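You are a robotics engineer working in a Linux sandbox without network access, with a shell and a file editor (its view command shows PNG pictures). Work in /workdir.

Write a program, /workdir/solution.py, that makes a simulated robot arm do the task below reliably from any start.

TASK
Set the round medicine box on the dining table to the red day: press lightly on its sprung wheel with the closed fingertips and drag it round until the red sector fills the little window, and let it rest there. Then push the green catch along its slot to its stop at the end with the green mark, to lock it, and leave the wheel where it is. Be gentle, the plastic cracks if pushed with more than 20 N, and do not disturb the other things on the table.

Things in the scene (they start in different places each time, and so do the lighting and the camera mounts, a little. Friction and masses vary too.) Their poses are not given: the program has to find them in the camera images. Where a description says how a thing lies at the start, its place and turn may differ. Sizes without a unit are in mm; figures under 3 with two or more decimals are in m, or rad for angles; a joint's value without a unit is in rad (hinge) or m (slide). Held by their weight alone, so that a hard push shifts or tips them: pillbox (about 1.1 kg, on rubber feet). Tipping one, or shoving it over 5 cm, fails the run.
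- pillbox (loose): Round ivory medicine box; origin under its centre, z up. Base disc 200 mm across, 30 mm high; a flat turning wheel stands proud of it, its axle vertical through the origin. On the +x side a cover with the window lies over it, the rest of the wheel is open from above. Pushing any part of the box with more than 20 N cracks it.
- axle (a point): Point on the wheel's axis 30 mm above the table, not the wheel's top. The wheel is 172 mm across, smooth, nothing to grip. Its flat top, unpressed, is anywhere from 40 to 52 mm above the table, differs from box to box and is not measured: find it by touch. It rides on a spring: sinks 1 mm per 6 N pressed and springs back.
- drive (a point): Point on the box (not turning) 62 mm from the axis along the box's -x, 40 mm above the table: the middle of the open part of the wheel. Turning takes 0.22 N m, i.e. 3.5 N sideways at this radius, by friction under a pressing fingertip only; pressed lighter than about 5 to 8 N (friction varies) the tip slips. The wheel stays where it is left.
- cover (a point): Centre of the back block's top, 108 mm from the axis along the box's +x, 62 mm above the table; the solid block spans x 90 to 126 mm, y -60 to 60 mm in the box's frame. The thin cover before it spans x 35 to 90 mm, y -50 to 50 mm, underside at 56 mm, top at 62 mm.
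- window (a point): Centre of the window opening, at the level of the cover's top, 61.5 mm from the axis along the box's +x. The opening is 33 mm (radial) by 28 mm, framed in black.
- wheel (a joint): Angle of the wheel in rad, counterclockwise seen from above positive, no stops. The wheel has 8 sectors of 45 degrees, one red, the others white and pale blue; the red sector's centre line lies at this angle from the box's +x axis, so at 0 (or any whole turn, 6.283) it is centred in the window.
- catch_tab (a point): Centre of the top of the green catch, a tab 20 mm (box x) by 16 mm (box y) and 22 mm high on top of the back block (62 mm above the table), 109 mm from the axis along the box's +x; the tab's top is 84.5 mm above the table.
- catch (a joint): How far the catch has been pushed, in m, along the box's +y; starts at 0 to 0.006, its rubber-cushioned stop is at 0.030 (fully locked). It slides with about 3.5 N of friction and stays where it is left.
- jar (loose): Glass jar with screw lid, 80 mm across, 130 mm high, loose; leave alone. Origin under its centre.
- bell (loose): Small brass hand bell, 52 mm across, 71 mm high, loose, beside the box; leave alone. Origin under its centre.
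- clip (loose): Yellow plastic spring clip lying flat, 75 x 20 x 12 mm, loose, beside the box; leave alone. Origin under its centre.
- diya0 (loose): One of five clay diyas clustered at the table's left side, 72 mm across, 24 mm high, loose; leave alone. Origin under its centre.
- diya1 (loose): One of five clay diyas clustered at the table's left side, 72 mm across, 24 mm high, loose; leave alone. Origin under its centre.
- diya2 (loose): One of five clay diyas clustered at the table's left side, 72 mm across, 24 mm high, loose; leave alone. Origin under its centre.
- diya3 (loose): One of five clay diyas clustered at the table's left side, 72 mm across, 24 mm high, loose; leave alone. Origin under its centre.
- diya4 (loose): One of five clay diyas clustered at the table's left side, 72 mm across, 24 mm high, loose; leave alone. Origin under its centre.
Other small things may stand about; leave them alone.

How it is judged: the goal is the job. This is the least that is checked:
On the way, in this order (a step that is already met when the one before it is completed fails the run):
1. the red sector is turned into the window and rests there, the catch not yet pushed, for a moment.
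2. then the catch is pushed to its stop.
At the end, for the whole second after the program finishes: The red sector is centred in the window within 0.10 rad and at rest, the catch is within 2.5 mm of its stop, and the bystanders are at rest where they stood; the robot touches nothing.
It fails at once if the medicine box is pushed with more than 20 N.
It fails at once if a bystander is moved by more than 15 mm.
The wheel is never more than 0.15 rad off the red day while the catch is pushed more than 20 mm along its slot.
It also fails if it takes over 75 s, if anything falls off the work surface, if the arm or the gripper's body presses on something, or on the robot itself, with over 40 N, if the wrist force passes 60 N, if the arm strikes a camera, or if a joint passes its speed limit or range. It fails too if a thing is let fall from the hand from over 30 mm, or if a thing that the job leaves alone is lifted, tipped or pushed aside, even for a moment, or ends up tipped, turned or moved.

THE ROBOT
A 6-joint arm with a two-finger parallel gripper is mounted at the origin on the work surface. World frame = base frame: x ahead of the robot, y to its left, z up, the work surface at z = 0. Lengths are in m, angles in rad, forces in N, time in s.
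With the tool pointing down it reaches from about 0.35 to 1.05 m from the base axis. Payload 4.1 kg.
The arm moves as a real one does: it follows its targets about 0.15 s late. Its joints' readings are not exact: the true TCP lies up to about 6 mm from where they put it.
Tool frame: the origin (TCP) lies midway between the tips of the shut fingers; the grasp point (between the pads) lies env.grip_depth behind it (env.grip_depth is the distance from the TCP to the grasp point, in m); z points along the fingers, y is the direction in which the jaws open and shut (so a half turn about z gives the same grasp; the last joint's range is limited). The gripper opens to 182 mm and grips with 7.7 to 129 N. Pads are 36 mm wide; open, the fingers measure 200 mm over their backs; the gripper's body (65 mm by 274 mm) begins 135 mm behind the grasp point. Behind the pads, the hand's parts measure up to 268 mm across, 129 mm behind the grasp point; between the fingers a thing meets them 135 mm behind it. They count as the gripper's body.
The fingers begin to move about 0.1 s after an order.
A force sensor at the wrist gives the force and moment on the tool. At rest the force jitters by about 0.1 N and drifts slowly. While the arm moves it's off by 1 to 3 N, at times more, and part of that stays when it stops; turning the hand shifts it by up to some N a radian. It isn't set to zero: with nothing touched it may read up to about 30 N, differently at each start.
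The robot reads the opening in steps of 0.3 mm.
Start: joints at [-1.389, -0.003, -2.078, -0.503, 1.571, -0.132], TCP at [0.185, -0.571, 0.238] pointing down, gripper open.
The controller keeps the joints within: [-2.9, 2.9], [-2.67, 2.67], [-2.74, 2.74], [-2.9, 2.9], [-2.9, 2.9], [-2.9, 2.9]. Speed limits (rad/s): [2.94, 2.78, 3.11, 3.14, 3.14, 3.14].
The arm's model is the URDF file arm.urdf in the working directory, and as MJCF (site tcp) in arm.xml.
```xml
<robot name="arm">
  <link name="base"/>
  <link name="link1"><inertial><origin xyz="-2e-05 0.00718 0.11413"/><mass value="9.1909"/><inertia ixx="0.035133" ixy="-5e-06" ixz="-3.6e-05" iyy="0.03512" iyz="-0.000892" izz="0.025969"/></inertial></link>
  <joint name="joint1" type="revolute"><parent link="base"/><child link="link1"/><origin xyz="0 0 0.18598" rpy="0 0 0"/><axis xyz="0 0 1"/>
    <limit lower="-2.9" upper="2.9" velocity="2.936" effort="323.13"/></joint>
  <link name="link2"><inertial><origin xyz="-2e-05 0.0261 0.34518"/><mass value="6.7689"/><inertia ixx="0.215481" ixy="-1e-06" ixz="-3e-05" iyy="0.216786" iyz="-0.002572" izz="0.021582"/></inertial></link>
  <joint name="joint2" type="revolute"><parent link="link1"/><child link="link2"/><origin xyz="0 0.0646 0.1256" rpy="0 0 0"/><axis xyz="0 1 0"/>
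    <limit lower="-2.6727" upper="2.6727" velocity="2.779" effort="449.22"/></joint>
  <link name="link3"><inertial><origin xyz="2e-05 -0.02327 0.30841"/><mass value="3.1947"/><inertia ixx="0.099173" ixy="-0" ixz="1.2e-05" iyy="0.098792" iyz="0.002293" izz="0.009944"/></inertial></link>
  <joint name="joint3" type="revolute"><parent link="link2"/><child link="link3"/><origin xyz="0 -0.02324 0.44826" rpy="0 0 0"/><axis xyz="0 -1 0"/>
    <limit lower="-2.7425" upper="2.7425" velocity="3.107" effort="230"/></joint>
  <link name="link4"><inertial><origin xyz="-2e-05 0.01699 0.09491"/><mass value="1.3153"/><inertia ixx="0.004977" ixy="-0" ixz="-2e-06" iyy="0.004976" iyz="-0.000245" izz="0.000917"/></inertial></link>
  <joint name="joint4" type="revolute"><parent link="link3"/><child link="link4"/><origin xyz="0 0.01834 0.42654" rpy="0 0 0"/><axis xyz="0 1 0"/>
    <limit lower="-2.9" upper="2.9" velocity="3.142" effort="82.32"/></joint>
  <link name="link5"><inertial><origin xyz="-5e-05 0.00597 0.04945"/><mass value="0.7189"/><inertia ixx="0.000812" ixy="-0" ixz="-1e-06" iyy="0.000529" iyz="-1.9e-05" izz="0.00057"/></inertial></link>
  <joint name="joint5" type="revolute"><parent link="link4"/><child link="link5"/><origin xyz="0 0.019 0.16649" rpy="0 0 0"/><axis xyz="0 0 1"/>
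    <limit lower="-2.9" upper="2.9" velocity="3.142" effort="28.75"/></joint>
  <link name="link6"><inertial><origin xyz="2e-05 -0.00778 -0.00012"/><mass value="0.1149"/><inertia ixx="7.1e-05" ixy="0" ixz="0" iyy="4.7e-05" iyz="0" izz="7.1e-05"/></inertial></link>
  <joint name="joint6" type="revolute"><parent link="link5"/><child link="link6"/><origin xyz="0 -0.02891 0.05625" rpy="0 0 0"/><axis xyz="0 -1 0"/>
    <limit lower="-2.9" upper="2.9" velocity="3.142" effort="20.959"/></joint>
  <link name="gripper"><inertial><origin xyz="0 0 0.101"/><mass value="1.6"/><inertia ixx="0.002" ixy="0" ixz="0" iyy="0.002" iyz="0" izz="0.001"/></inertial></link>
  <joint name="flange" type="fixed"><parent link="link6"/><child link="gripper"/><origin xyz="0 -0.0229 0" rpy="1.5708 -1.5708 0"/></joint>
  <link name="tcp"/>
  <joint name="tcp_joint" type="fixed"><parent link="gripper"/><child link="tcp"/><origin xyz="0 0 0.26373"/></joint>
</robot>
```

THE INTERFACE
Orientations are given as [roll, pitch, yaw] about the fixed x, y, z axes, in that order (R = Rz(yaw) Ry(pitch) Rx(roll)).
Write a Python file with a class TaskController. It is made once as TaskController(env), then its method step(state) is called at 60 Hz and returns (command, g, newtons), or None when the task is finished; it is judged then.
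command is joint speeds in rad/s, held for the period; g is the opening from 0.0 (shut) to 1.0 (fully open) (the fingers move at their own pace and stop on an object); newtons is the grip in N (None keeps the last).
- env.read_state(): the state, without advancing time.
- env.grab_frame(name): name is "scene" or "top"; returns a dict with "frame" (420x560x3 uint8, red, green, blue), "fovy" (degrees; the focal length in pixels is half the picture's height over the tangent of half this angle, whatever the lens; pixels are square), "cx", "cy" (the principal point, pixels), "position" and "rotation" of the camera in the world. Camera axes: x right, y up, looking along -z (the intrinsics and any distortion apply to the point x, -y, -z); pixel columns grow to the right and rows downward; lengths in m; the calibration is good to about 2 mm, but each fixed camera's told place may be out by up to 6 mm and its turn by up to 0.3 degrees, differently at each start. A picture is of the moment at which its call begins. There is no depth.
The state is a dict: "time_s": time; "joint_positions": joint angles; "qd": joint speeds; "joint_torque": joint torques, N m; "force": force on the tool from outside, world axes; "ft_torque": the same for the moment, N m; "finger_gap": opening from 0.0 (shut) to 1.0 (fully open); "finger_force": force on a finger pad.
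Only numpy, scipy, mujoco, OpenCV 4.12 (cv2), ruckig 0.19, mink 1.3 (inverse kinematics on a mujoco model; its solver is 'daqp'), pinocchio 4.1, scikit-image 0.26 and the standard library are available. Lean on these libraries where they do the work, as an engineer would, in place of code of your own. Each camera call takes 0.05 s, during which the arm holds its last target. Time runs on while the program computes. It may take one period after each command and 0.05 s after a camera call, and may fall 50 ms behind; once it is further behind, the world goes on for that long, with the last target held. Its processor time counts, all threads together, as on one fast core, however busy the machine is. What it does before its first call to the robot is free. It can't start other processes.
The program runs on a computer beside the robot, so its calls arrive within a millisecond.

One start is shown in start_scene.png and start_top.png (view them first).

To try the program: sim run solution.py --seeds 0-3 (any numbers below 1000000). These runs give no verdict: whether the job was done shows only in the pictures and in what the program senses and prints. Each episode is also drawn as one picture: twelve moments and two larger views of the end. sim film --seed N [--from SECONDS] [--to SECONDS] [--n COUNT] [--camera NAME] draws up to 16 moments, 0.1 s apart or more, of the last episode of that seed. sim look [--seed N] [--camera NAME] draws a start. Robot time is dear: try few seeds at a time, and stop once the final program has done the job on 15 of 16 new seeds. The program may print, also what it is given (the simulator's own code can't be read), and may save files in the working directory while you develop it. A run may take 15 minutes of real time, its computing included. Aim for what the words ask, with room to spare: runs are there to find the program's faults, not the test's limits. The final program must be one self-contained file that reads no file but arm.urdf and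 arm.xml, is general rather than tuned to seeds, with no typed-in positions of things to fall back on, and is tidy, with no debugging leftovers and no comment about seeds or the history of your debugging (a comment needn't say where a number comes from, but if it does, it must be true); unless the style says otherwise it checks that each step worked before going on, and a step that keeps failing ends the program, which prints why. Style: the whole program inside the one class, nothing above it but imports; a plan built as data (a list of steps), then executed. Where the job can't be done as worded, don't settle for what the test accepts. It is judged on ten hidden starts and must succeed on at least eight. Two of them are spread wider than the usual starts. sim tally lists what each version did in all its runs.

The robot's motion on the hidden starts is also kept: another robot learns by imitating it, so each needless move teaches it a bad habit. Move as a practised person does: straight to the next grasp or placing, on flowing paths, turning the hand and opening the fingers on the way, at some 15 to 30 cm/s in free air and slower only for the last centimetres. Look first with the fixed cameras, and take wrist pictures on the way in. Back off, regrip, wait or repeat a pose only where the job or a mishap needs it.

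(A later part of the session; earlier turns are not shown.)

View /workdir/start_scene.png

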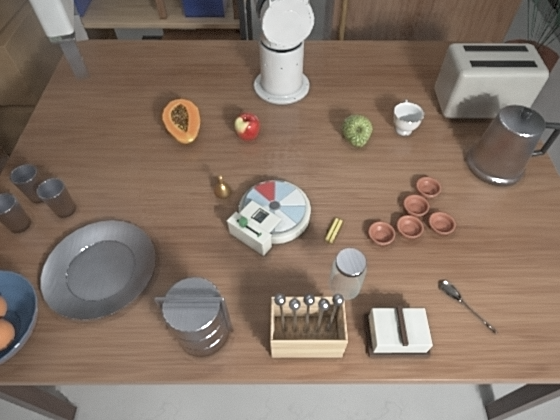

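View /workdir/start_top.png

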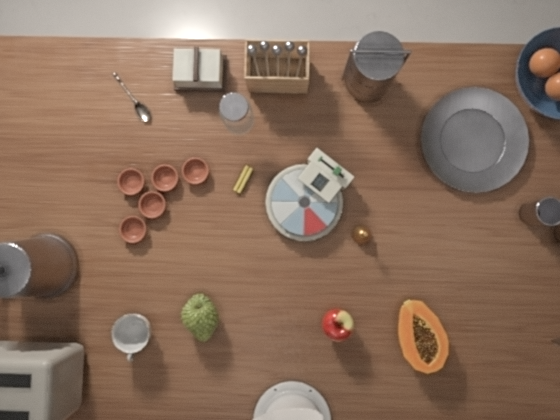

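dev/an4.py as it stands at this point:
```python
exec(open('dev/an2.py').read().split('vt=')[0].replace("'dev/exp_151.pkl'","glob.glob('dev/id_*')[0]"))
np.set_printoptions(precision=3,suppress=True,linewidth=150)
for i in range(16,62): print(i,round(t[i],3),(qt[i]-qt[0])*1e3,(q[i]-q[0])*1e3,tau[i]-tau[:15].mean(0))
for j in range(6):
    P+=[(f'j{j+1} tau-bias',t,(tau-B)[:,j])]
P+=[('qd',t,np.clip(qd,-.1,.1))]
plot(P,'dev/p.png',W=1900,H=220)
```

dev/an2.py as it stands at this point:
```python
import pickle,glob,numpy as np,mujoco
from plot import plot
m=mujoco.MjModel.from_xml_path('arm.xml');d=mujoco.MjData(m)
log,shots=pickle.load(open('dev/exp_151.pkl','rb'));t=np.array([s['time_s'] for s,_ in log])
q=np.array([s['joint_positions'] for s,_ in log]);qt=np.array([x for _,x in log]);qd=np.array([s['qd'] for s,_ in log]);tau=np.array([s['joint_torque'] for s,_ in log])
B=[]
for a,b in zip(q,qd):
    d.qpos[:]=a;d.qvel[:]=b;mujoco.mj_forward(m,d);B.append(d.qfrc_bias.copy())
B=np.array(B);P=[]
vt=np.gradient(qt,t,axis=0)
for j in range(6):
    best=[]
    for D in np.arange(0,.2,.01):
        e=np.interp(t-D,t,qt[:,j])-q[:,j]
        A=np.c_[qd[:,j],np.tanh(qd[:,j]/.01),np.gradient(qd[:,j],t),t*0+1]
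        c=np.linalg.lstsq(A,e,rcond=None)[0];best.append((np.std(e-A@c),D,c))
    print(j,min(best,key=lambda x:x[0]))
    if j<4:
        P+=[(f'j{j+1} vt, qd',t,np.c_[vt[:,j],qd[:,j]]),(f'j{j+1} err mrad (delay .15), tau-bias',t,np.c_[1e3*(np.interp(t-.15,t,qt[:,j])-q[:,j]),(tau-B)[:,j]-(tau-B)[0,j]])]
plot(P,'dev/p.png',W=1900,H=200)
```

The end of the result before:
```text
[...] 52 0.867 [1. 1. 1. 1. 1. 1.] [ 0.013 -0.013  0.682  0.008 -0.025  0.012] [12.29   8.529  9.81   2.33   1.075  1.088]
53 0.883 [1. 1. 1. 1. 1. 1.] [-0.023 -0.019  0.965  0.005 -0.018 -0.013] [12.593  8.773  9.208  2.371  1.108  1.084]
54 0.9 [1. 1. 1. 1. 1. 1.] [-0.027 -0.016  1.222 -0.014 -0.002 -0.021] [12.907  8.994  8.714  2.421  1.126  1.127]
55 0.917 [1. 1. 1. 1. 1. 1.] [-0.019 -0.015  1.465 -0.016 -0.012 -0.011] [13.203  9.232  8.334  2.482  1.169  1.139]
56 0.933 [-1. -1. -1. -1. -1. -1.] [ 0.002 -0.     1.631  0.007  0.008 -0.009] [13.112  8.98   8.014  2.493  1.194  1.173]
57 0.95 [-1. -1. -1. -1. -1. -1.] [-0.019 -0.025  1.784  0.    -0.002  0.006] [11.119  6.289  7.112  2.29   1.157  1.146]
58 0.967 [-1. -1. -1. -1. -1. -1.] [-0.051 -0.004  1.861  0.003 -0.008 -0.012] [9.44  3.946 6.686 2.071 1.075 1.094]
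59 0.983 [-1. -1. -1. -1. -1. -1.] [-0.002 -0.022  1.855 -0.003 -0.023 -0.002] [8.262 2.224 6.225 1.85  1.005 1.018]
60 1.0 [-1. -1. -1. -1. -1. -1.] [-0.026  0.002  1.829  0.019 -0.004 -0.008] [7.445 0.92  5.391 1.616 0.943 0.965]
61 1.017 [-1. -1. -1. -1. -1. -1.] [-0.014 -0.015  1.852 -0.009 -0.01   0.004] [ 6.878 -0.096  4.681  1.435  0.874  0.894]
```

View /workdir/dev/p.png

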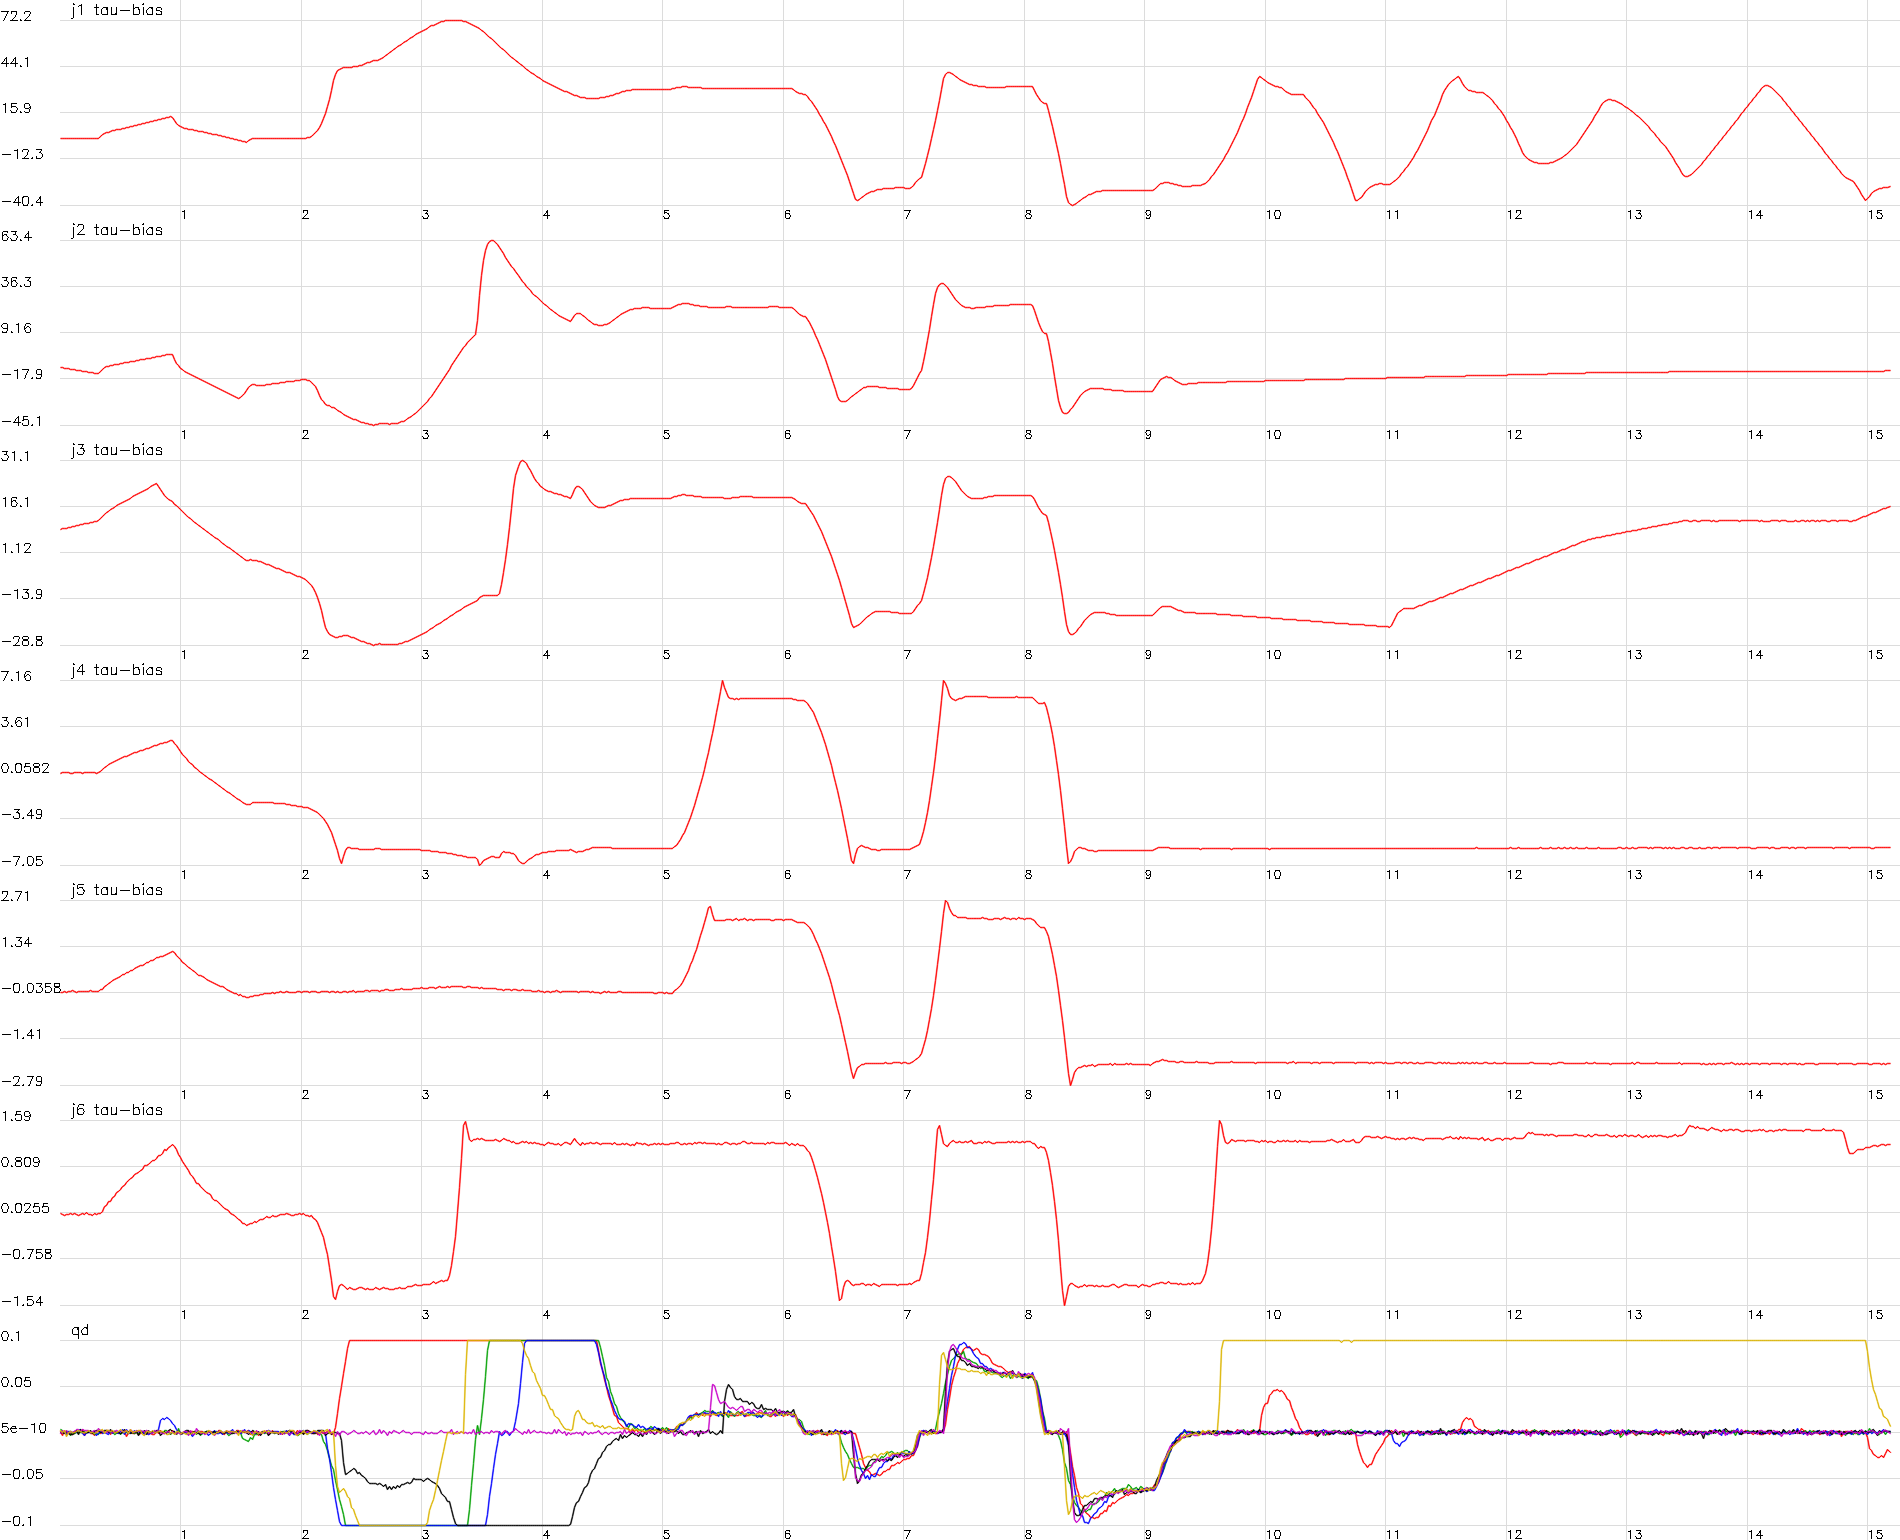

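```bash
cd /workdir; cat > dev/an5.py <<'E'
exec(open('dev/an2.py').read().split('vt=')[0].replace("'dev/exp_151.pkl'","glob.glob('dev/id_*')[0]"))
from scipy.signal import lfilter
from scipy.optimize import least_squares
np.set_printoptions(precision=4,suppress=True,linewidth=150)
h=1/1200;T=np.arange(t[0],t[-1],h)
def lp(x,tc):
    a=np.exp(-h/max(tc,1e-5));return lfilter([1-a],[1,-a],x-x[0])+x[0]
segs=[(0.02,2.2),(4.7,10.8)]
for j in range(6):
    u=np.interp(T,t,qt[:,j]);y=(tau-B)[:,j];Q=np.interp(T,t,q[:,j])
    def res(p,full=False):
        D,tc,D2,tc2=p
        r=np.interp(t-D,T,lp(u,tc)); r2=np.interp(T-D2,T,lp(u,tc2))
        I=np.interp(t,T,np.cumsum(r2-Q)*h)
        ms=[(t>a)&(t<b) for a,b in segs]; mk=ms[0]|ms[1]
        A=np.c_[r-q[:,j],-qd[:,j],I,ms[0],ms[1],ms[0]*t,ms[1]*t]
        c=np.linalg.lstsq(A[mk],y[mk],rcond=None)[0]
        return (c,y-A[:,:2]@c[:2],mk*(y-A@c)) if full else (y-A@c)[mk]
    o=least_squares(res,[.01,.06,.02,.1],x_scale=.01,diff_step=1e-2,bounds=(-.01,.3));c,Iest,rr=res(o.x,True)
    print(j,o.x,c[:3],'kd/kp',c[1]/c[0],'rms',np.std(o.fun))
    P+=[(f'j{j+1} I, tau, resid',t,np.c_[Iest,y,rr])]
    for a,b in((5.8,6.05),(6.9,7.05),(7.85,8.05),(8.85,9.05)): print('   ',y[(t>a)&(t<b)].mean().round(2),end='')
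    print()
plot(P,'dev/p.png',W=1900,H=220)
E
python3 dev/an5.py
```

View /workdir/dev/p.png

```text
0 [0.0094 0.0452 0.0422 0.0956] [ 4594.099    386.2582 18376.7403] kd/kp 0.08407703874386965 rms 0.5350828729212882
    30.55    -30.06    31.67    -31.64
1 [0.0089 0.0504 0.0561 0.0812] [ 6354.1463   471.3704 25414.6942] kd/kp 0.07418312531814118 rms 0.690619211980242
    24.1    -23.94    25.36    -25.35
2 [0.01   0.0658 0.062  0.0758] [ 3251.6919   180.2774 13055.7162] kd/kp 0.055441098288839634 rms 0.26597170909444867
    18.99    -18.52    19.59    -19.3
3 [0.0111 0.1194 0.0013 0.1363] [1169.8773   32.0241 4701.5116] kd/kp 0.027373874841096563 rms 0.07214672530050445
    5.76    -5.84    5.83    -5.94
4 [ 0.0162  0.1253 -0.01    0.1478] [ 408.8313    9.1662 1638.0714] kd/kp 0.022420482406817727 rms 0.020344688402085486
    2.13    -2.13    2.16    -2.18
5 [0.0266 0.0859 0.09   0.0477] [ 393.7927    4.787  1595.4317] kd/kp 0.012156076630371913 rms 0.01709817052498756
    1.2    -1.2    1.22    -1.21
```

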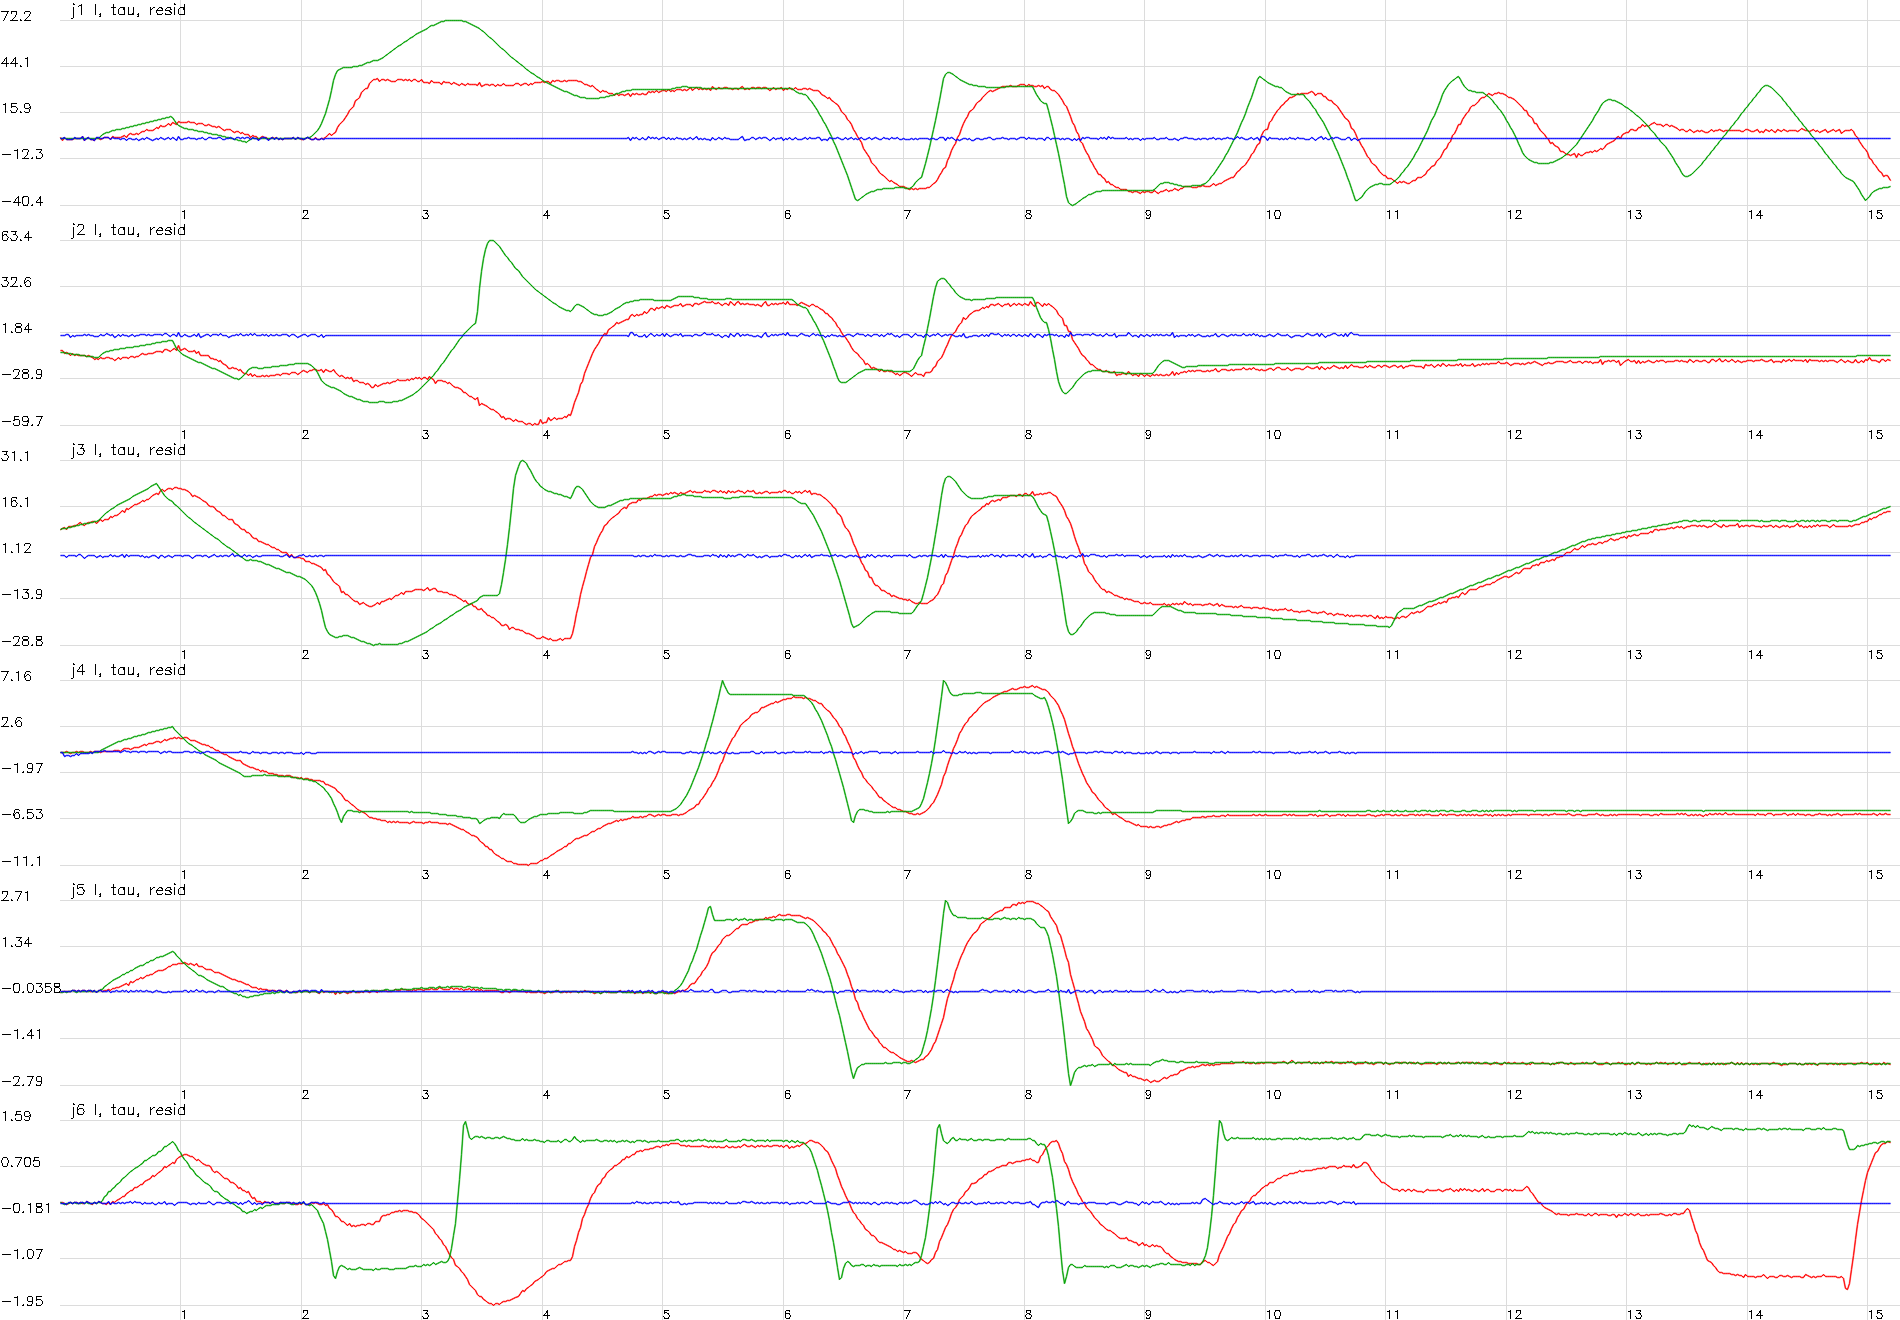

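```bash
cd /workdir; cat > solution.py <<'E'
import cv2
import mink
import mujoco
import numpy as np
import ruckig
from scipy.interpolate import BSpline
from scipy.optimize import least_squares
from scipy.spatial.transform import Rotation


class TaskController:
    """Drags the medicine box's wheel to the red day with the shut fingertips, then locks the catch.

    The plan is a list of steps. Each is a generator that yields one joint command per
    period and raises Failed if it did not work. A hand pose is [x, y, z, yaw], pointing down.
    """

    class Failed(Exception):
        """A step did not work."""

    DT = 1 / 60
    GRIP = 40.0
    TRIES = 3
    TIME_LIMIT = 68.0

    # A view is the box as one camera sees it: an array with these entries.
    X, Y, YAW, WHEEL, TOP, CATCH = range(6)

    # The box, in its own frame.
    WHEEL_TOP = (0.040, 0.052)
    COVER_TOP = 0.062
    TAB_TOP = 0.0845
    TAB_X = 0.109
    TAB_Y = -0.015                  # centre of the tab with the catch at 0
    CATCH_STOP = 0.030
    DRIVE_RADIUS = 0.062
    OPEN_ARC = np.radians(100)      # either side of -x, where the fingertips clear the cover

    # The work.
    PRESS = 11.5                    # N on the wheel
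    OVERLOAD = 18.0                 # N at which a contact move is given up
    WHEEL_TOLERANCE = 0.04
    CATCH_TOLERANCE = 0.0025
    TRAVEL_SPEED = 0.28
    TOUCH_SPEED = 0.012
    PUSH_SPEED = 0.025
    TURN_SPEED = 1.1                # rad/s of the wheel

    # The joint servos, fitted to logged joint torques: a PID loop behind a first-order
    # target filter, driving a joint with dry friction.
    KP = np.array([4600.0, 6350.0, 3250.0, 1100.0, 380.0, 400.0])
    KD = np.array([386.0, 471.0, 180.0, 31.0, 9.0, 5.0])
    FILTER = 0.128 - KD / KP
    FRICTION = np.array([30.0, 23.5, 18.5, 5.8, 2.1, 1.2])
    JOINT_SPEED = 2.0

    def __init__(self, env):
        self.env = env
        self.model = mujoco.MjModel.from_xml_path("arm.xml")
        self.data = mujoco.MjData(self.model)
        self.ik = mink.Configuration(self.model)
        self.ik_task = mink.FrameTask("tcp", "site", position_cost=1.0, orientation_cost=0.5)
        self.ik_limits = [mink.ConfigurationLimit(self.model)]

        self.state = env.read_state()
        joints = self.state["joint_positions"]
        self.ik.update(joints)
        self.pose = self.hand_pose()        # where the hand is told to be
        self.joint_speed = np.zeros(6)
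        self.target = joints.copy()
        self.setpoint = joints.copy()       # the target after the servo's filter
        self.integral = self.state["joint_torque"] - self.gravity()
        self.force_zero = self.state["force"].copy()
        self.force = np.zeros(3)

        self.views = {}
        self.box = None                     # mean of the cameras' views
        self.wheel = None                   # angle of the red sector from the window
        self.bearing = None                 # angle of the fingertips round the axle, from the box's -x
        self.hand_twist = 0.0               # hand yaw minus the direction of the radius it stands on
        self.height_error = 0.0             # height the joints read minus true height

        self.plan = [
            ("find the box", self.find_box),
            ("turn the wheel to red", self.set_wheel),
            ("lock the catch", self.lock_catch),
        ]
        self.commands = self.execute()

    def step(self, state):
        self.sense(state)
        command = next(self.commands, None)
        return None if command is None else (command, 0.0, self.GRIP)

    def execute(self):
        """Runs the plan; each step resumes from wherever a failed try left the hand."""
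        for name, action in self.plan:
            for attempt in range(1, self.TRIES + 1):
                try:
                    yield from action()
                    break
                except self.Failed as reason:
                    print(f"{name}, try {attempt}: {reason}")
                    yield from self.withdraw()
                    if attempt == self.TRIES or self.state["time_s"] > self.TIME_LIMIT - 15:
                        print(f"stopped: could not {name}")
                        return
        print(f"done: wheel {self.wheel:+.3f} rad from red, catch at {1000 * self.box[self.CATCH]:.1f} mm")

    # ------------------------------------------------------------------ steps

    def find_box(self):
        for name in ("top", "scene"):
            shot = self.grab(name)
            self.views[name] = self.fit_view(shot, self.guess_view(shot), list(range(6)))
        top, scene = self.views["top"], self.views["scene"]
        gap = scene - top
        gap[[self.YAW, self.WHEEL]] = self.wrap(gap[[self.YAW, self.WHEEL]])
        if np.hypot(*gap[:2]) > 0.03 or max(abs(gap[[self.YAW, self.WHEEL]])) > 0.12:
            raise self.Failed("the two cameras disagree about the box")
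        self.box = top + gap / 2
        self.box[self.TOP] = scene[self.TOP]
        self.wheel = self.wrap(self.box[self.WHEEL])
        yield np.zeros(6)

    def set_wheel(self):
        yield from self.reach_wheel()
        yield from self.touch_wheel()
        for _ in range(4):
            goal = np.clip(self.bearing - self.wheel, -self.OPEN_ARC, self.OPEN_ARC)
            if abs(goal - self.bearing) < self.WHEEL_TOLERANCE / 2:
                break
            yield from self.drag_wheel(goal)
            self.wheel = self.wrap(self.look([self.WHEEL])[self.WHEEL])
            if abs(self.wheel) < self.WHEEL_TOLERANCE:
                return
        raise self.Failed(f"the wheel is still {self.wheel:+.2f} rad from red")

    def lock_catch(self):
        yield from self.reach_catch()
        yield from self.push_catch()
        yield from self.withdraw(self.box_vector(0, -0.012, 0))
        view = self.look([self.X, self.Y, self.YAW, self.WHEEL, self.CATCH])
        self.wheel = self.wrap(view[self.WHEEL])
        if view[self.CATCH] < self.CATCH_STOP - self.CATCH_TOLERANCE:
            raise self.Failed(f"the catch is only at {1000 * view[self.CATCH]:.1f} mm")

    # ------------------------------------------------------------------ moves

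    def reach_wheel(self):
        """Flies to just above the start of a stroke centred on the open part of the wheel."""
        turn = -self.wheel
        self.bearing = np.clip(-turn / 2 - 0.1 * np.sign(turn), -self.OPEN_ARC, self.OPEN_ARC)
        # The hand turns with the wheel; twist it if the last joint would run out of range.
        ends = self.box[self.YAW] + self.bearing + np.array([0.0, turn + 0.3 * np.sign(turn)])
        ends -= np.arctan2(self.box[self.Y], self.box[self.X])
        self.hand_twist = np.clip(0.0, -2.6 - ends.min(), 2.6 - ends.max())
        goal = self.drive_pose(self.bearing, self.box[self.TOP] + 0.012)
        above = goal[:3] + [0, 0, 0.13]
        yield from self.follow([above], goal, end_speed=self.TOUCH_SPEED)

    def touch_wheel(self):
        """Sinks onto the wheel until it presses hard enough to drag it."""
        self.force_zero += self.force
        self.force = np.zeros(3)
        floor = self.WHEEL_TOP[0] - 0.014
        while self.force[2] < self.PRESS - 1.5:
            if self.pose[2] < floor:
                raise self.Failed("the fingertips did not meet the wheel")
            yield self.track(self.pose + [0, 0, self.press_step(), 0])
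        surface = self.hand_pose()[2] + self.force[2] / 6000
        self.height_error = np.clip(surface - self.box[self.TOP], -0.006, 0.006)

    def drag_wheel(self, goal):
        """Carries the pressing fingertips round the axle to the bearing `goal`."""
        start = self.bearing
        for angle in self.profile(goal - start, self.TURN_SPEED, 2.0, 8.0):
            self.check_load()
            self.bearing = start + angle
            yield self.track(self.drive_pose(self.bearing, self.pose[2] + self.press_step()))
        yield from self.hold(0.1)

    def reach_catch(self):
        """Arches over the cover and comes down behind the tab, moving along the slot."""
        behind = self.TAB_Y + self.box[self.CATCH] - 0.032
        entry = self.box_point(self.TAB_X, behind, self.COVER_TOP + 0.010 + self.height_error)
        lead_in = entry - self.box_vector(0, 0.012, 0)
        height = self.TAB_TOP + 0.04
        via = [[*self.pose[:2], max(height, self.pose[2])], [*lead_in[:2], height], lead_in]
        yaw = self.wrap(2 * self.box[self.YAW]) / 2
        yield from self.follow(via, [*entry, yaw], end_speed=self.PUSH_SPEED)

    def push_catch(self):
        """Pushes along the slot, slowing before the stop, until the force rises above the sliding force."""
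        along = self.box_vector(0, 1, 0)
        stroke = self.CATCH_STOP - self.box[self.CATCH]
        speed, travel, contact, sliding = self.PUSH_SPEED, 0.0, None, []
        while travel < stroke + 0.035:
            self.check_load()
            load = -self.force @ along
            if load < 1.8:
                contact, sliding = None, []
            elif contact is None:
                contact = travel
            left = stroke if contact is None else stroke - (travel - contact)
            if contact is not None and left > 0.005:
                sliding.append(load)
            if load > 10.0 or (left < 0.005 and load > np.median(sliding or [3.5]) + 3.0):
                return
            if left < -0.006:
                return
            wanted = np.clip(3.0 * left, 0.006, self.PUSH_SPEED)
            speed += np.clip(wanted - speed, -0.1 * self.DT, 0.1 * self.DT)
            travel += speed * self.DT
            yield self.track(self.pose + [*(along * speed * self.DT), 0])
        raise self.Failed("the fingertips did not meet the catch")

    def withdraw(self, back_off=np.zeros(3)):
        """Rises until the scene camera sees the whole box under the hand."""
        if self.pose[2] < 0.18:
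            clear = self.pose[:3] + back_off + [0, 0, 0.01]
            yield from self.follow([clear], [*clear[:2], 0.19, self.pose[3]], guarded=False)
        yield from self.hold(0.1)

    def follow(self, via, goal, end_speed=0.0, guarded=True):
        """Moves to the pose `goal` on a smooth curve that cuts the corners at the points `via`."""
        points = np.array([self.pose[:3], *via, goal[:3]])
        knots = np.r_[0, 0, np.linspace(0, 1, len(points) - 1), 1, 1]
        curve = BSpline(knots, points, 2)(np.linspace(0, 1, 2000))
        arc = np.r_[0, np.cumsum(np.linalg.norm(np.diff(curve, axis=0), axis=1))]
        yaw, turn = self.pose[3], goal[3] - self.pose[3]
        speed = min(self.TRAVEL_SPEED, 1.2 * arc[-1] / max(abs(turn), 0.1))
        for distance in self.profile(arc[-1], speed, 0.45, 1.5, end_speed):
            if guarded and self.pose[2] < 0.15 and distance > 0.02 and np.linalg.norm(self.force) > 12.0:
                raise self.Failed("the hand met something on its way")
            share = min(distance / (0.9 * arc[-1]), 1.0)
            position = [np.interp(distance, arc, axis) for axis in curve.T]
            yield self.track(np.array([*position, yaw + turn * share**2 * (3 - 2 * share)]))

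    def hold(self, seconds):
        for _ in range(round(seconds / self.DT)):
            yield self.track(self.pose)

    def profile(self, distance, speed, acceleration, jerk, end_speed=0.0):
        """Jerk-limited positions from 0 to `distance`, one per period."""
        move, path = ruckig.InputParameter(1), ruckig.Trajectory(1)
        move.target_position, move.target_velocity = [distance], [end_speed]
        move.max_velocity, move.max_acceleration, move.max_jerk = [speed], [acceleration], [jerk]
        ruckig.Ruckig(1).calculate(move, path)
        times = np.linspace(0, path.duration, int(path.duration / self.DT) + 2)
        return [path.at_time(t)[0][0] for t in times[1:]]

    def press_step(self):
        """This period's change of height that steers the force on the wheel towards PRESS."""
        return self.TOUCH_SPEED * self.DT * np.clip(self.force[2] / self.PRESS - 1, -1, 1)

    def check_load(self):
        load = np.linalg.norm(self.force)
        if load > self.OVERLOAD:
            raise self.Failed(f"the force on the box rose to {load:.0f} N")

    def drive_pose(self, bearing, height):
        spot = self.box_point(-self.DRIVE_RADIUS * np.cos(bearing), -self.DRIVE_RADIUS * np.sin(bearing), height)
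        return np.array([*spot, self.box[self.YAW] + bearing + self.hand_twist])

    def box_vector(self, x, y, z):
        return Rotation.from_euler("z", self.box[self.YAW]).apply([x, y, z])

    def box_point(self, x, y, z):
        return self.box_vector(x, y, z) + [self.box[self.X], self.box[self.Y], 0]

    @staticmethod
    def wrap(angle):
        return (angle + np.pi) % (2 * np.pi) - np.pi

    # ------------------------------------------------------------------ arm

    def sense(self, state):
        """Filters the wrist force and estimates the servos' set points and integral torques."""
        elapsed = state["time_s"] - self.state["time_s"]
        self.state = state
        self.force += 0.35 * (state["force"] - self.force_zero - self.force)
        self.setpoint += (self.target - self.setpoint) * (1 - np.exp(-elapsed / self.FILTER))
        acting = self.setpoint - (self.target - self.setpoint) * 0.018 / self.FILTER
        feedback = self.KP * (acting - state["joint_positions"]) - self.KD * state["qd"]
        self.integral += 0.5 * (state["joint_torque"] - self.gravity() - feedback - self.integral)

    def track(self, pose):
        """The joint command that takes the hand to `pose`, making up for servo lag and joint friction.

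        Left alone, a joint that reverses sticks for about 10 mrad, which on the sprung
        wheel is enough to lose the grip or to crack the box.
        """
        self.pose = np.array(pose)
        before = self.ik.q
        turn = mink.SO3.from_rpy_radians(np.pi, 0.0, pose[3])
        self.ik_task.set_target(mink.SE3.from_rotation_and_translation(turn, self.pose[:3]))
        for _ in range(2):
            velocity = mink.solve_ik(self.ik, [self.ik_task], self.DT, "daqp", 1e-8, limits=self.ik_limits)
            self.ik.integrate_inplace(velocity, self.DT)
        joints = self.ik.q
        self.joint_speed += 0.6 * ((joints - before) / self.DT - self.joint_speed)
        speed = self.joint_speed

        behind = joints - 3 * self.DT * speed - self.state["joint_positions"]
        friction = 0.95 * self.FRICTION * np.tanh((speed + 4.0 * behind) / 0.004)
        wanted = joints + (self.KD * speed + friction - self.integral) / self.KP - 2 * self.DT * speed
        target = wanted + self.FILTER * speed + 0.7 * (wanted - self.DT * speed - self.setpoint)
        command = np.clip((target - self.target) / self.DT, -self.JOINT_SPEED, self.JOINT_SPEED)
        self.target = self.target + command * self.DT
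        return command

    def update_kinematics(self):
        self.data.qpos[:] = self.state["joint_positions"]
        mujoco.mj_forward(self.model, self.data)

    def gravity(self):
        self.update_kinematics()
        return self.data.qfrc_bias.copy()

    def hand_pose(self):
        self.update_kinematics()
        tcp = self.data.site("tcp")
        return np.array([*tcp.xpos, np.arctan2(tcp.xmat[3], tcp.xmat[0])])

    # ------------------------------------------------------------------ vision

    def grab(self, name):
        shot = self.env.grab_frame(name)
        shot["axes"] = Rotation.from_euler("xyz", shot["rotation"]).as_matrix()
        shot["focal"] = len(shot["frame"]) / 2 / np.tan(np.radians(shot["fovy"]) / 2)
        return shot

    def look(self, free):
        """Measures the entries `free` of the box again with the scene camera, past the hand."""
        shot, old = self.grab("scene"), self.views["scene"]
        view = self.views["scene"] = self.fit_view(shot, old, free)
        self.box[:3] += (view - old)[:3]
        if self.CATCH in free:
            self.box[self.CATCH] = view[self.CATCH]
        return view

    @staticmethod
    def project(shot, points):
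        local = (points - shot["position"]) @ shot["axes"]
        pixels = shot["focal"] * local[..., :2] / local[..., 2:] * [-1, 1] + [shot["cx"], shot["cy"]]
        return pixels.astype(np.float32)

    def colours_at(self, shot, spots, height):
        """Colours of a 2-D array of points x + iy on a level plane."""
        pixels = self.project(shot, np.dstack([spots.real, spots.imag, np.full(spots.shape, height)]))
        return cv2.remap(shot["frame"], pixels, None, cv2.INTER_LINEAR).astype(np.float32)

    def guess_view(self, shot):
        """Finds the wheel as a dark hub among four pale blue sectors, and the yaw from the green tab."""
        cell, top = 0.004, np.mean(self.WHEEL_TOP)
        table = np.arange(0.25, 1.05, cell) + 1j * np.arange(-0.55, 0.55, cell)[:, None]
        image = self.colours_at(shot, table, top)
        pale = image.min(axis=2)
        blue = np.clip((image[..., 2] - image[..., 0]) / (image.sum(axis=2) + 1), 0, 0.06) * pale
        offsets = cell * (np.arange(-20, 21) + 1j * np.arange(-20, 21)[:, None])
        radius = abs(offsets)
        hub, collar = radius < 0.011, (radius > 0.017) & (radius < 0.033)
        sectors = (radius > 0.02) * (radius < 0.08) * np.exp(4j * np.angle(offsets))
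        score = cv2.filter2D(pale, -1, collar / collar.sum() - hub / hub.sum())
        score *= np.hypot(cv2.filter2D(blue, -1, sectors.real), cv2.filter2D(blue, -1, sectors.imag))
        centre = table.flat[score.argmax()]

        yaws = np.linspace(-np.pi, np.pi, 180, endpoint=False)
        tab = (self.TAB_X + np.linspace(-0.008, 0.008, 5) + 1j * (self.TAB_Y + np.linspace(-0.003, 0.009, 5)[:, None]))
        image = self.colours_at(shot, centre + np.exp(1j * yaws)[:, None] * tab.ravel(), self.TAB_TOP - 0.008)
        green = (image[..., 1] - image[..., ::2].max(axis=2)).mean(axis=1)
        if green.max() < 10:
            raise self.Failed("no wheel with a green catch beside it is in sight")
        return np.array([centre.real, centre.imag, yaws[green.argmax()], 0.0, top, 0.003])

    def box_pixels(self, shot, view):
        """Colours and sight lines of the pixels on the wheel and the cover that the hand does not hide."""
        shown = np.zeros(shot["frame"].shape[:2], np.uint8)

        def paint(points, value):
            outline = cv2.convexHull(self.project(shot, np.array(points)))
            cv2.fillConvexPoly(shown, np.round(outline * 16).astype(np.int32), value, shift=4)

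        def level(spots, origin, yaw, height):
            spots = complex(*origin) + np.exp(1j * yaw) * np.array(spots)
            return [[spot.real, spot.imag, height] for spot in spots]

        def corners(x0, x1, half_y):
            return [complex(x, y) for x in (x0, x1) for y in (-half_y, half_y)]

        box = view[:2], view[self.YAW]
        paint(level(0.078 * np.exp(1j * np.linspace(0, 2 * np.pi, 32)), *box, view[self.TOP]), 1)
        paint(level(corners(0.035, 0.095, 0.044), *box, self.COVER_TOP), 1)
        paint(level(corners(0.095, 0.120, 0.052), *box, self.COVER_TOP), 1)
        x, y, z, yaw = self.hand_pose()
        for half_x, half_y, low, high in ((0.028, 0.024, -0.008, 0.14), (0.045, 0.15, 0.13, 0.27)):
            outline = corners(-half_x, half_x, half_y)
            paint(level(outline, (x, y), yaw, z + low) + level(outline, (x, y), yaw, z + high), 0)
        rows, columns = np.nonzero(shown)
        if len(rows) < 600:
            raise self.Failed("too little of the box is in sight")
        rays = np.c_[columns - shot["cx"], shot["cy"] - rows, np.full(len(rows), -shot["focal"])] @ shot["axes"].T
        return shot["frame"][rows, columns] + 5.0, (rays[:, 0] + 1j * rays[:, 1]) / rays[:, 2]

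    def coverage(self, view, eye, slopes):
        """Draws the box: how much of each pixel each of its differently coloured parts covers."""
        def hit(height):
            return (complex(*(eye - view[:3])[:2]) + (height - eye[2]) * slopes) * np.exp(-1j * view[self.YAW])

        def inside(depth):
            return np.clip(0.5 + depth / 0.004, 0, 1)

        def rectangle(spots, x, y, half_x, half_y):
            def band(offset, half):
                return inside(offset + half) - inside(offset - half)
            return band(spots.real - x, half_x) * band(spots.imag - y, half_y)

        lid, disc = hit(self.COVER_TOP), hit(view[self.TOP])
        tab_heights = np.linspace(self.COVER_TOP, self.TAB_TOP, 4)
        tab = [rectangle(hit(z), self.TAB_X, self.TAB_Y + view[self.CATCH], 0.010, 0.008) for z in tab_heights]
        radius, angle = abs(disc), abs(np.angle(disc * np.exp(-1j * view[self.WHEEL])))
        front_to_back = [
            np.max(tab, axis=0),
            rectangle(lid, self.TAB_X, 0.036, 0.007, 0.002),                        # green mark
            rectangle(lid, self.TAB_X, 0.0, 0.003, 0.038),                          # slot
            rectangle(lid, 0.0615, 0.0, 0.0165, 0.014),                             # window
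            rectangle(lid, 0.0615, 0.0, 0.019, 0.0165),                             # its frame
            np.maximum(rectangle(lid, 0.085, 0, 0.05, 0.05), inside(lid.real - 0.09)),  # cover and block
            inside(0.014 - radius),                                                 # hub
            inside((np.pi / 8 - angle) * radius),                                   # red sector
            inside((np.pi / 8 - abs(angle % (np.pi / 2) - np.pi / 4)) * radius),    # blue sectors
            1.0,                                                                    # white sectors
        ]
        shares, left = [], np.ones(len(slopes))
        for part in front_to_back:
            shares.append(left * part)
            left = left - shares[-1]
        return np.array(shares).T

    def fit_view(self, shot, view, free):
        """Adjusts the entries `free` of a view until the drawn box matches the picture."""
        view = view.copy()
        eye = np.asarray(shot["position"])
        # Brightness counts for less than hue, so that shadows hardly matter.
        channels = np.array([[0.12, 0.12, 0.12], [0.6, -0.6, 0.0], [-0.5, -0.5, 1.0]]).T
        scale = np.array([0.001, 0.001, 0.015, 0.02, 0.002, 0.002])[free]

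        def palette(shares):
            return np.linalg.solve(shares.T @ shares + 1e-3 * np.eye(shares.shape[1]), shares.T @ seen)

        def mismatch(shares, colours):
            return (np.log(seen / np.maximum(shares @ colours, 5.0)) @ channels).ravel()

        def drawn(entries, values):
            trial = view.copy()
            trial[entries] = values
            return self.coverage(trial, eye, slopes)

        def scan(entry, values):
            drawings = (drawn(entry, value) for value in values)
            view[entry] = values[np.argmin([np.sum(mismatch(d, palette(d)) ** 2) for d in drawings])]

        seen, slopes = (array[::3] for array in self.box_pixels(shot, view))
        scan(self.WHEEL, np.linspace(-np.pi, np.pi, 24, endpoint=False))
        if self.CATCH in free:
            scan(self.CATCH, np.linspace(0, self.CATCH_STOP, 6))
        for _ in range(2):
            seen, slopes = self.box_pixels(shot, view)
            colours, start = palette(self.coverage(view, eye, slopes)), view[free]
            fit = least_squares(lambda step: mismatch(drawn(free, start + (step - 1) * scale), colours),
                                np.ones(len(free)), loss="soft_l1", f_scale=0.03, diff_step=0.05, max_nfev=6, ftol=1e-3)
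            view[free] = start + (fit.x - 1) * scale
        return view
E
cat > dev/off.py <<'E'
import sys,pickle,glob,time,numpy as np,cv2
sys.path.insert(0,'.')
from solution import TaskController as T
np.set_printoptions(precision=4,suppress=True,linewidth=170)
class Env:
    def __init__(s,d,q=None): s.d=d; s.q=np.array([-1.389,-0.003,-2.078,-0.503,1.571,-0.132]) if q is None else q
    def read_state(s): return dict(time_s=0,joint_positions=s.q,qd=np.zeros(6),joint_torque=np.zeros(6),force=np.zeros(3))
    def grab_frame(s,n): return dict(s.d[n])
if __name__=='__main__':
  G=[];ims=[]
  for f in sorted(glob.glob('dev/g_*.pkl')):
    c=T(Env(pickle.load(open(f,'rb'))));t=time.process_time()
    try: next(c.find_box())
    except T.Failed as e: print(e)
    t=time.process_time()-t
    a,b=c.views['top'],c.views['scene'];G.append(b-a);print(a,b[4:],(b-a)[:4],round(t,2))
    for n in('top','scene'):
        sh=c.grab(n);v=c.views[n];g=np.arange(-.1,.14,.0008);Z=g+1j*np.arange(.1,-.1,-.0008)[:,None]
        W=complex(*v[:2])+Z*np.exp(1j*v[2]);im=c.colours_at(sh,W,.062).astype('u1')
        eye=sh['position'];lab=c.coverage(v,eye,((W-complex(*eye[:2]))/(.062-eye[2])).ravel()).argmax(1).reshape(W.shape)
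        e=(lab!=np.roll(lab,1,0))|(lab!=np.roll(lab,1,1));im[e]=(im[e]*.5+np.array([127,0,127])).astype('u1');ims.append(im[...,::-1])
  print(np.mean(G,0),np.std(G,0))
  cv2.imwrite('dev/r.png',np.vstack([np.hstack(ims[i:i+6]) for i in range(0,24,6)]))
E
python3 dev/off.py
```

View /workdir/dev/r.png

```text
[0.6026 0.0623 0.4411 2.2406 0.0438 0.0029] [0.0444 0.0027] [ 0.0078 -0.0086  0.0024 -0.0048] 0.54
[ 0.4966 -0.0624 -0.5818 -1.6227  0.0527 -0.    ] [0.0532 0.0014] [-0.0137 -0.0006 -0.0092  0.0156] 0.61
[ 0.53   -0.0554  0.4146  1.1628  0.0663 -0.0011] [ 0.044  -0.0011] [ 0.0012  0.0021  0.0155 -0.0112] 0.57
[ 0.5426 -0.0017 -0.2577 -2.6499  0.0333 -0.0028] [ 0.0493 -0.0015] [-0.0065  0.0055 -0.0042  0.0007] 0.57
[ 0.5996 -0.0877 -0.5313 -0.7575  0.0474  0.0013] [0.048  0.0011] [ 0.0039  0.0021  0.0033 -0.0076] 0.61
[ 0.5686  0.0975 -0.5119  2.1832  0.0522 -0.0028] [ 0.0518 -0.0024] [-0.003   0.0049 -0.007  -0.0049] 0.59
[ 0.4796 -0.093  -0.1228  0.9686  0.0596 -0.001 ] [ 0.0453 -0.0016] [ 0.0002 -0.006   0.0256 -0.0132] 0.66
[ 0.5199 -0.1149 -0.7983 -2.6208  0.0416  0.0012] [0.0473 0.0018] [-0.0008 -0.0012  0.0025 -0.0013] 0.6
[ 0.5457 -0.1139 -0.3203 -3.0839  0.0335 -0.0002] [0.0417 0.0018] [ 0.0031  0.0057 -0.0066  0.0108] 0.65
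[ 0.5701  0.1731  0.1684 -1.3249  0.044  -0.0008] [ 0.0446 -0.0007] [0.0067 0.0002 0.0009 0.0007] 0.45
[ 0.5919 -0.0127  0.0631 -2.0923  0.0509  0.0017] [0.051  0.0018] [-0.0097  0.0019  0.0003  0.0011] 0.62
[ 0.5369 -0.077  -0.9326  1.4392  0.0514 -0.0024] [ 0.0514 -0.0016] [ 0.0019 -0.0036  0.0073 -0.0104] 0.57
[-0.0007  0.0002  0.0026 -0.002  -0.0004  0.0005] [0.0062 0.0043 0.0095 0.0083 0.0094 0.0008]
```

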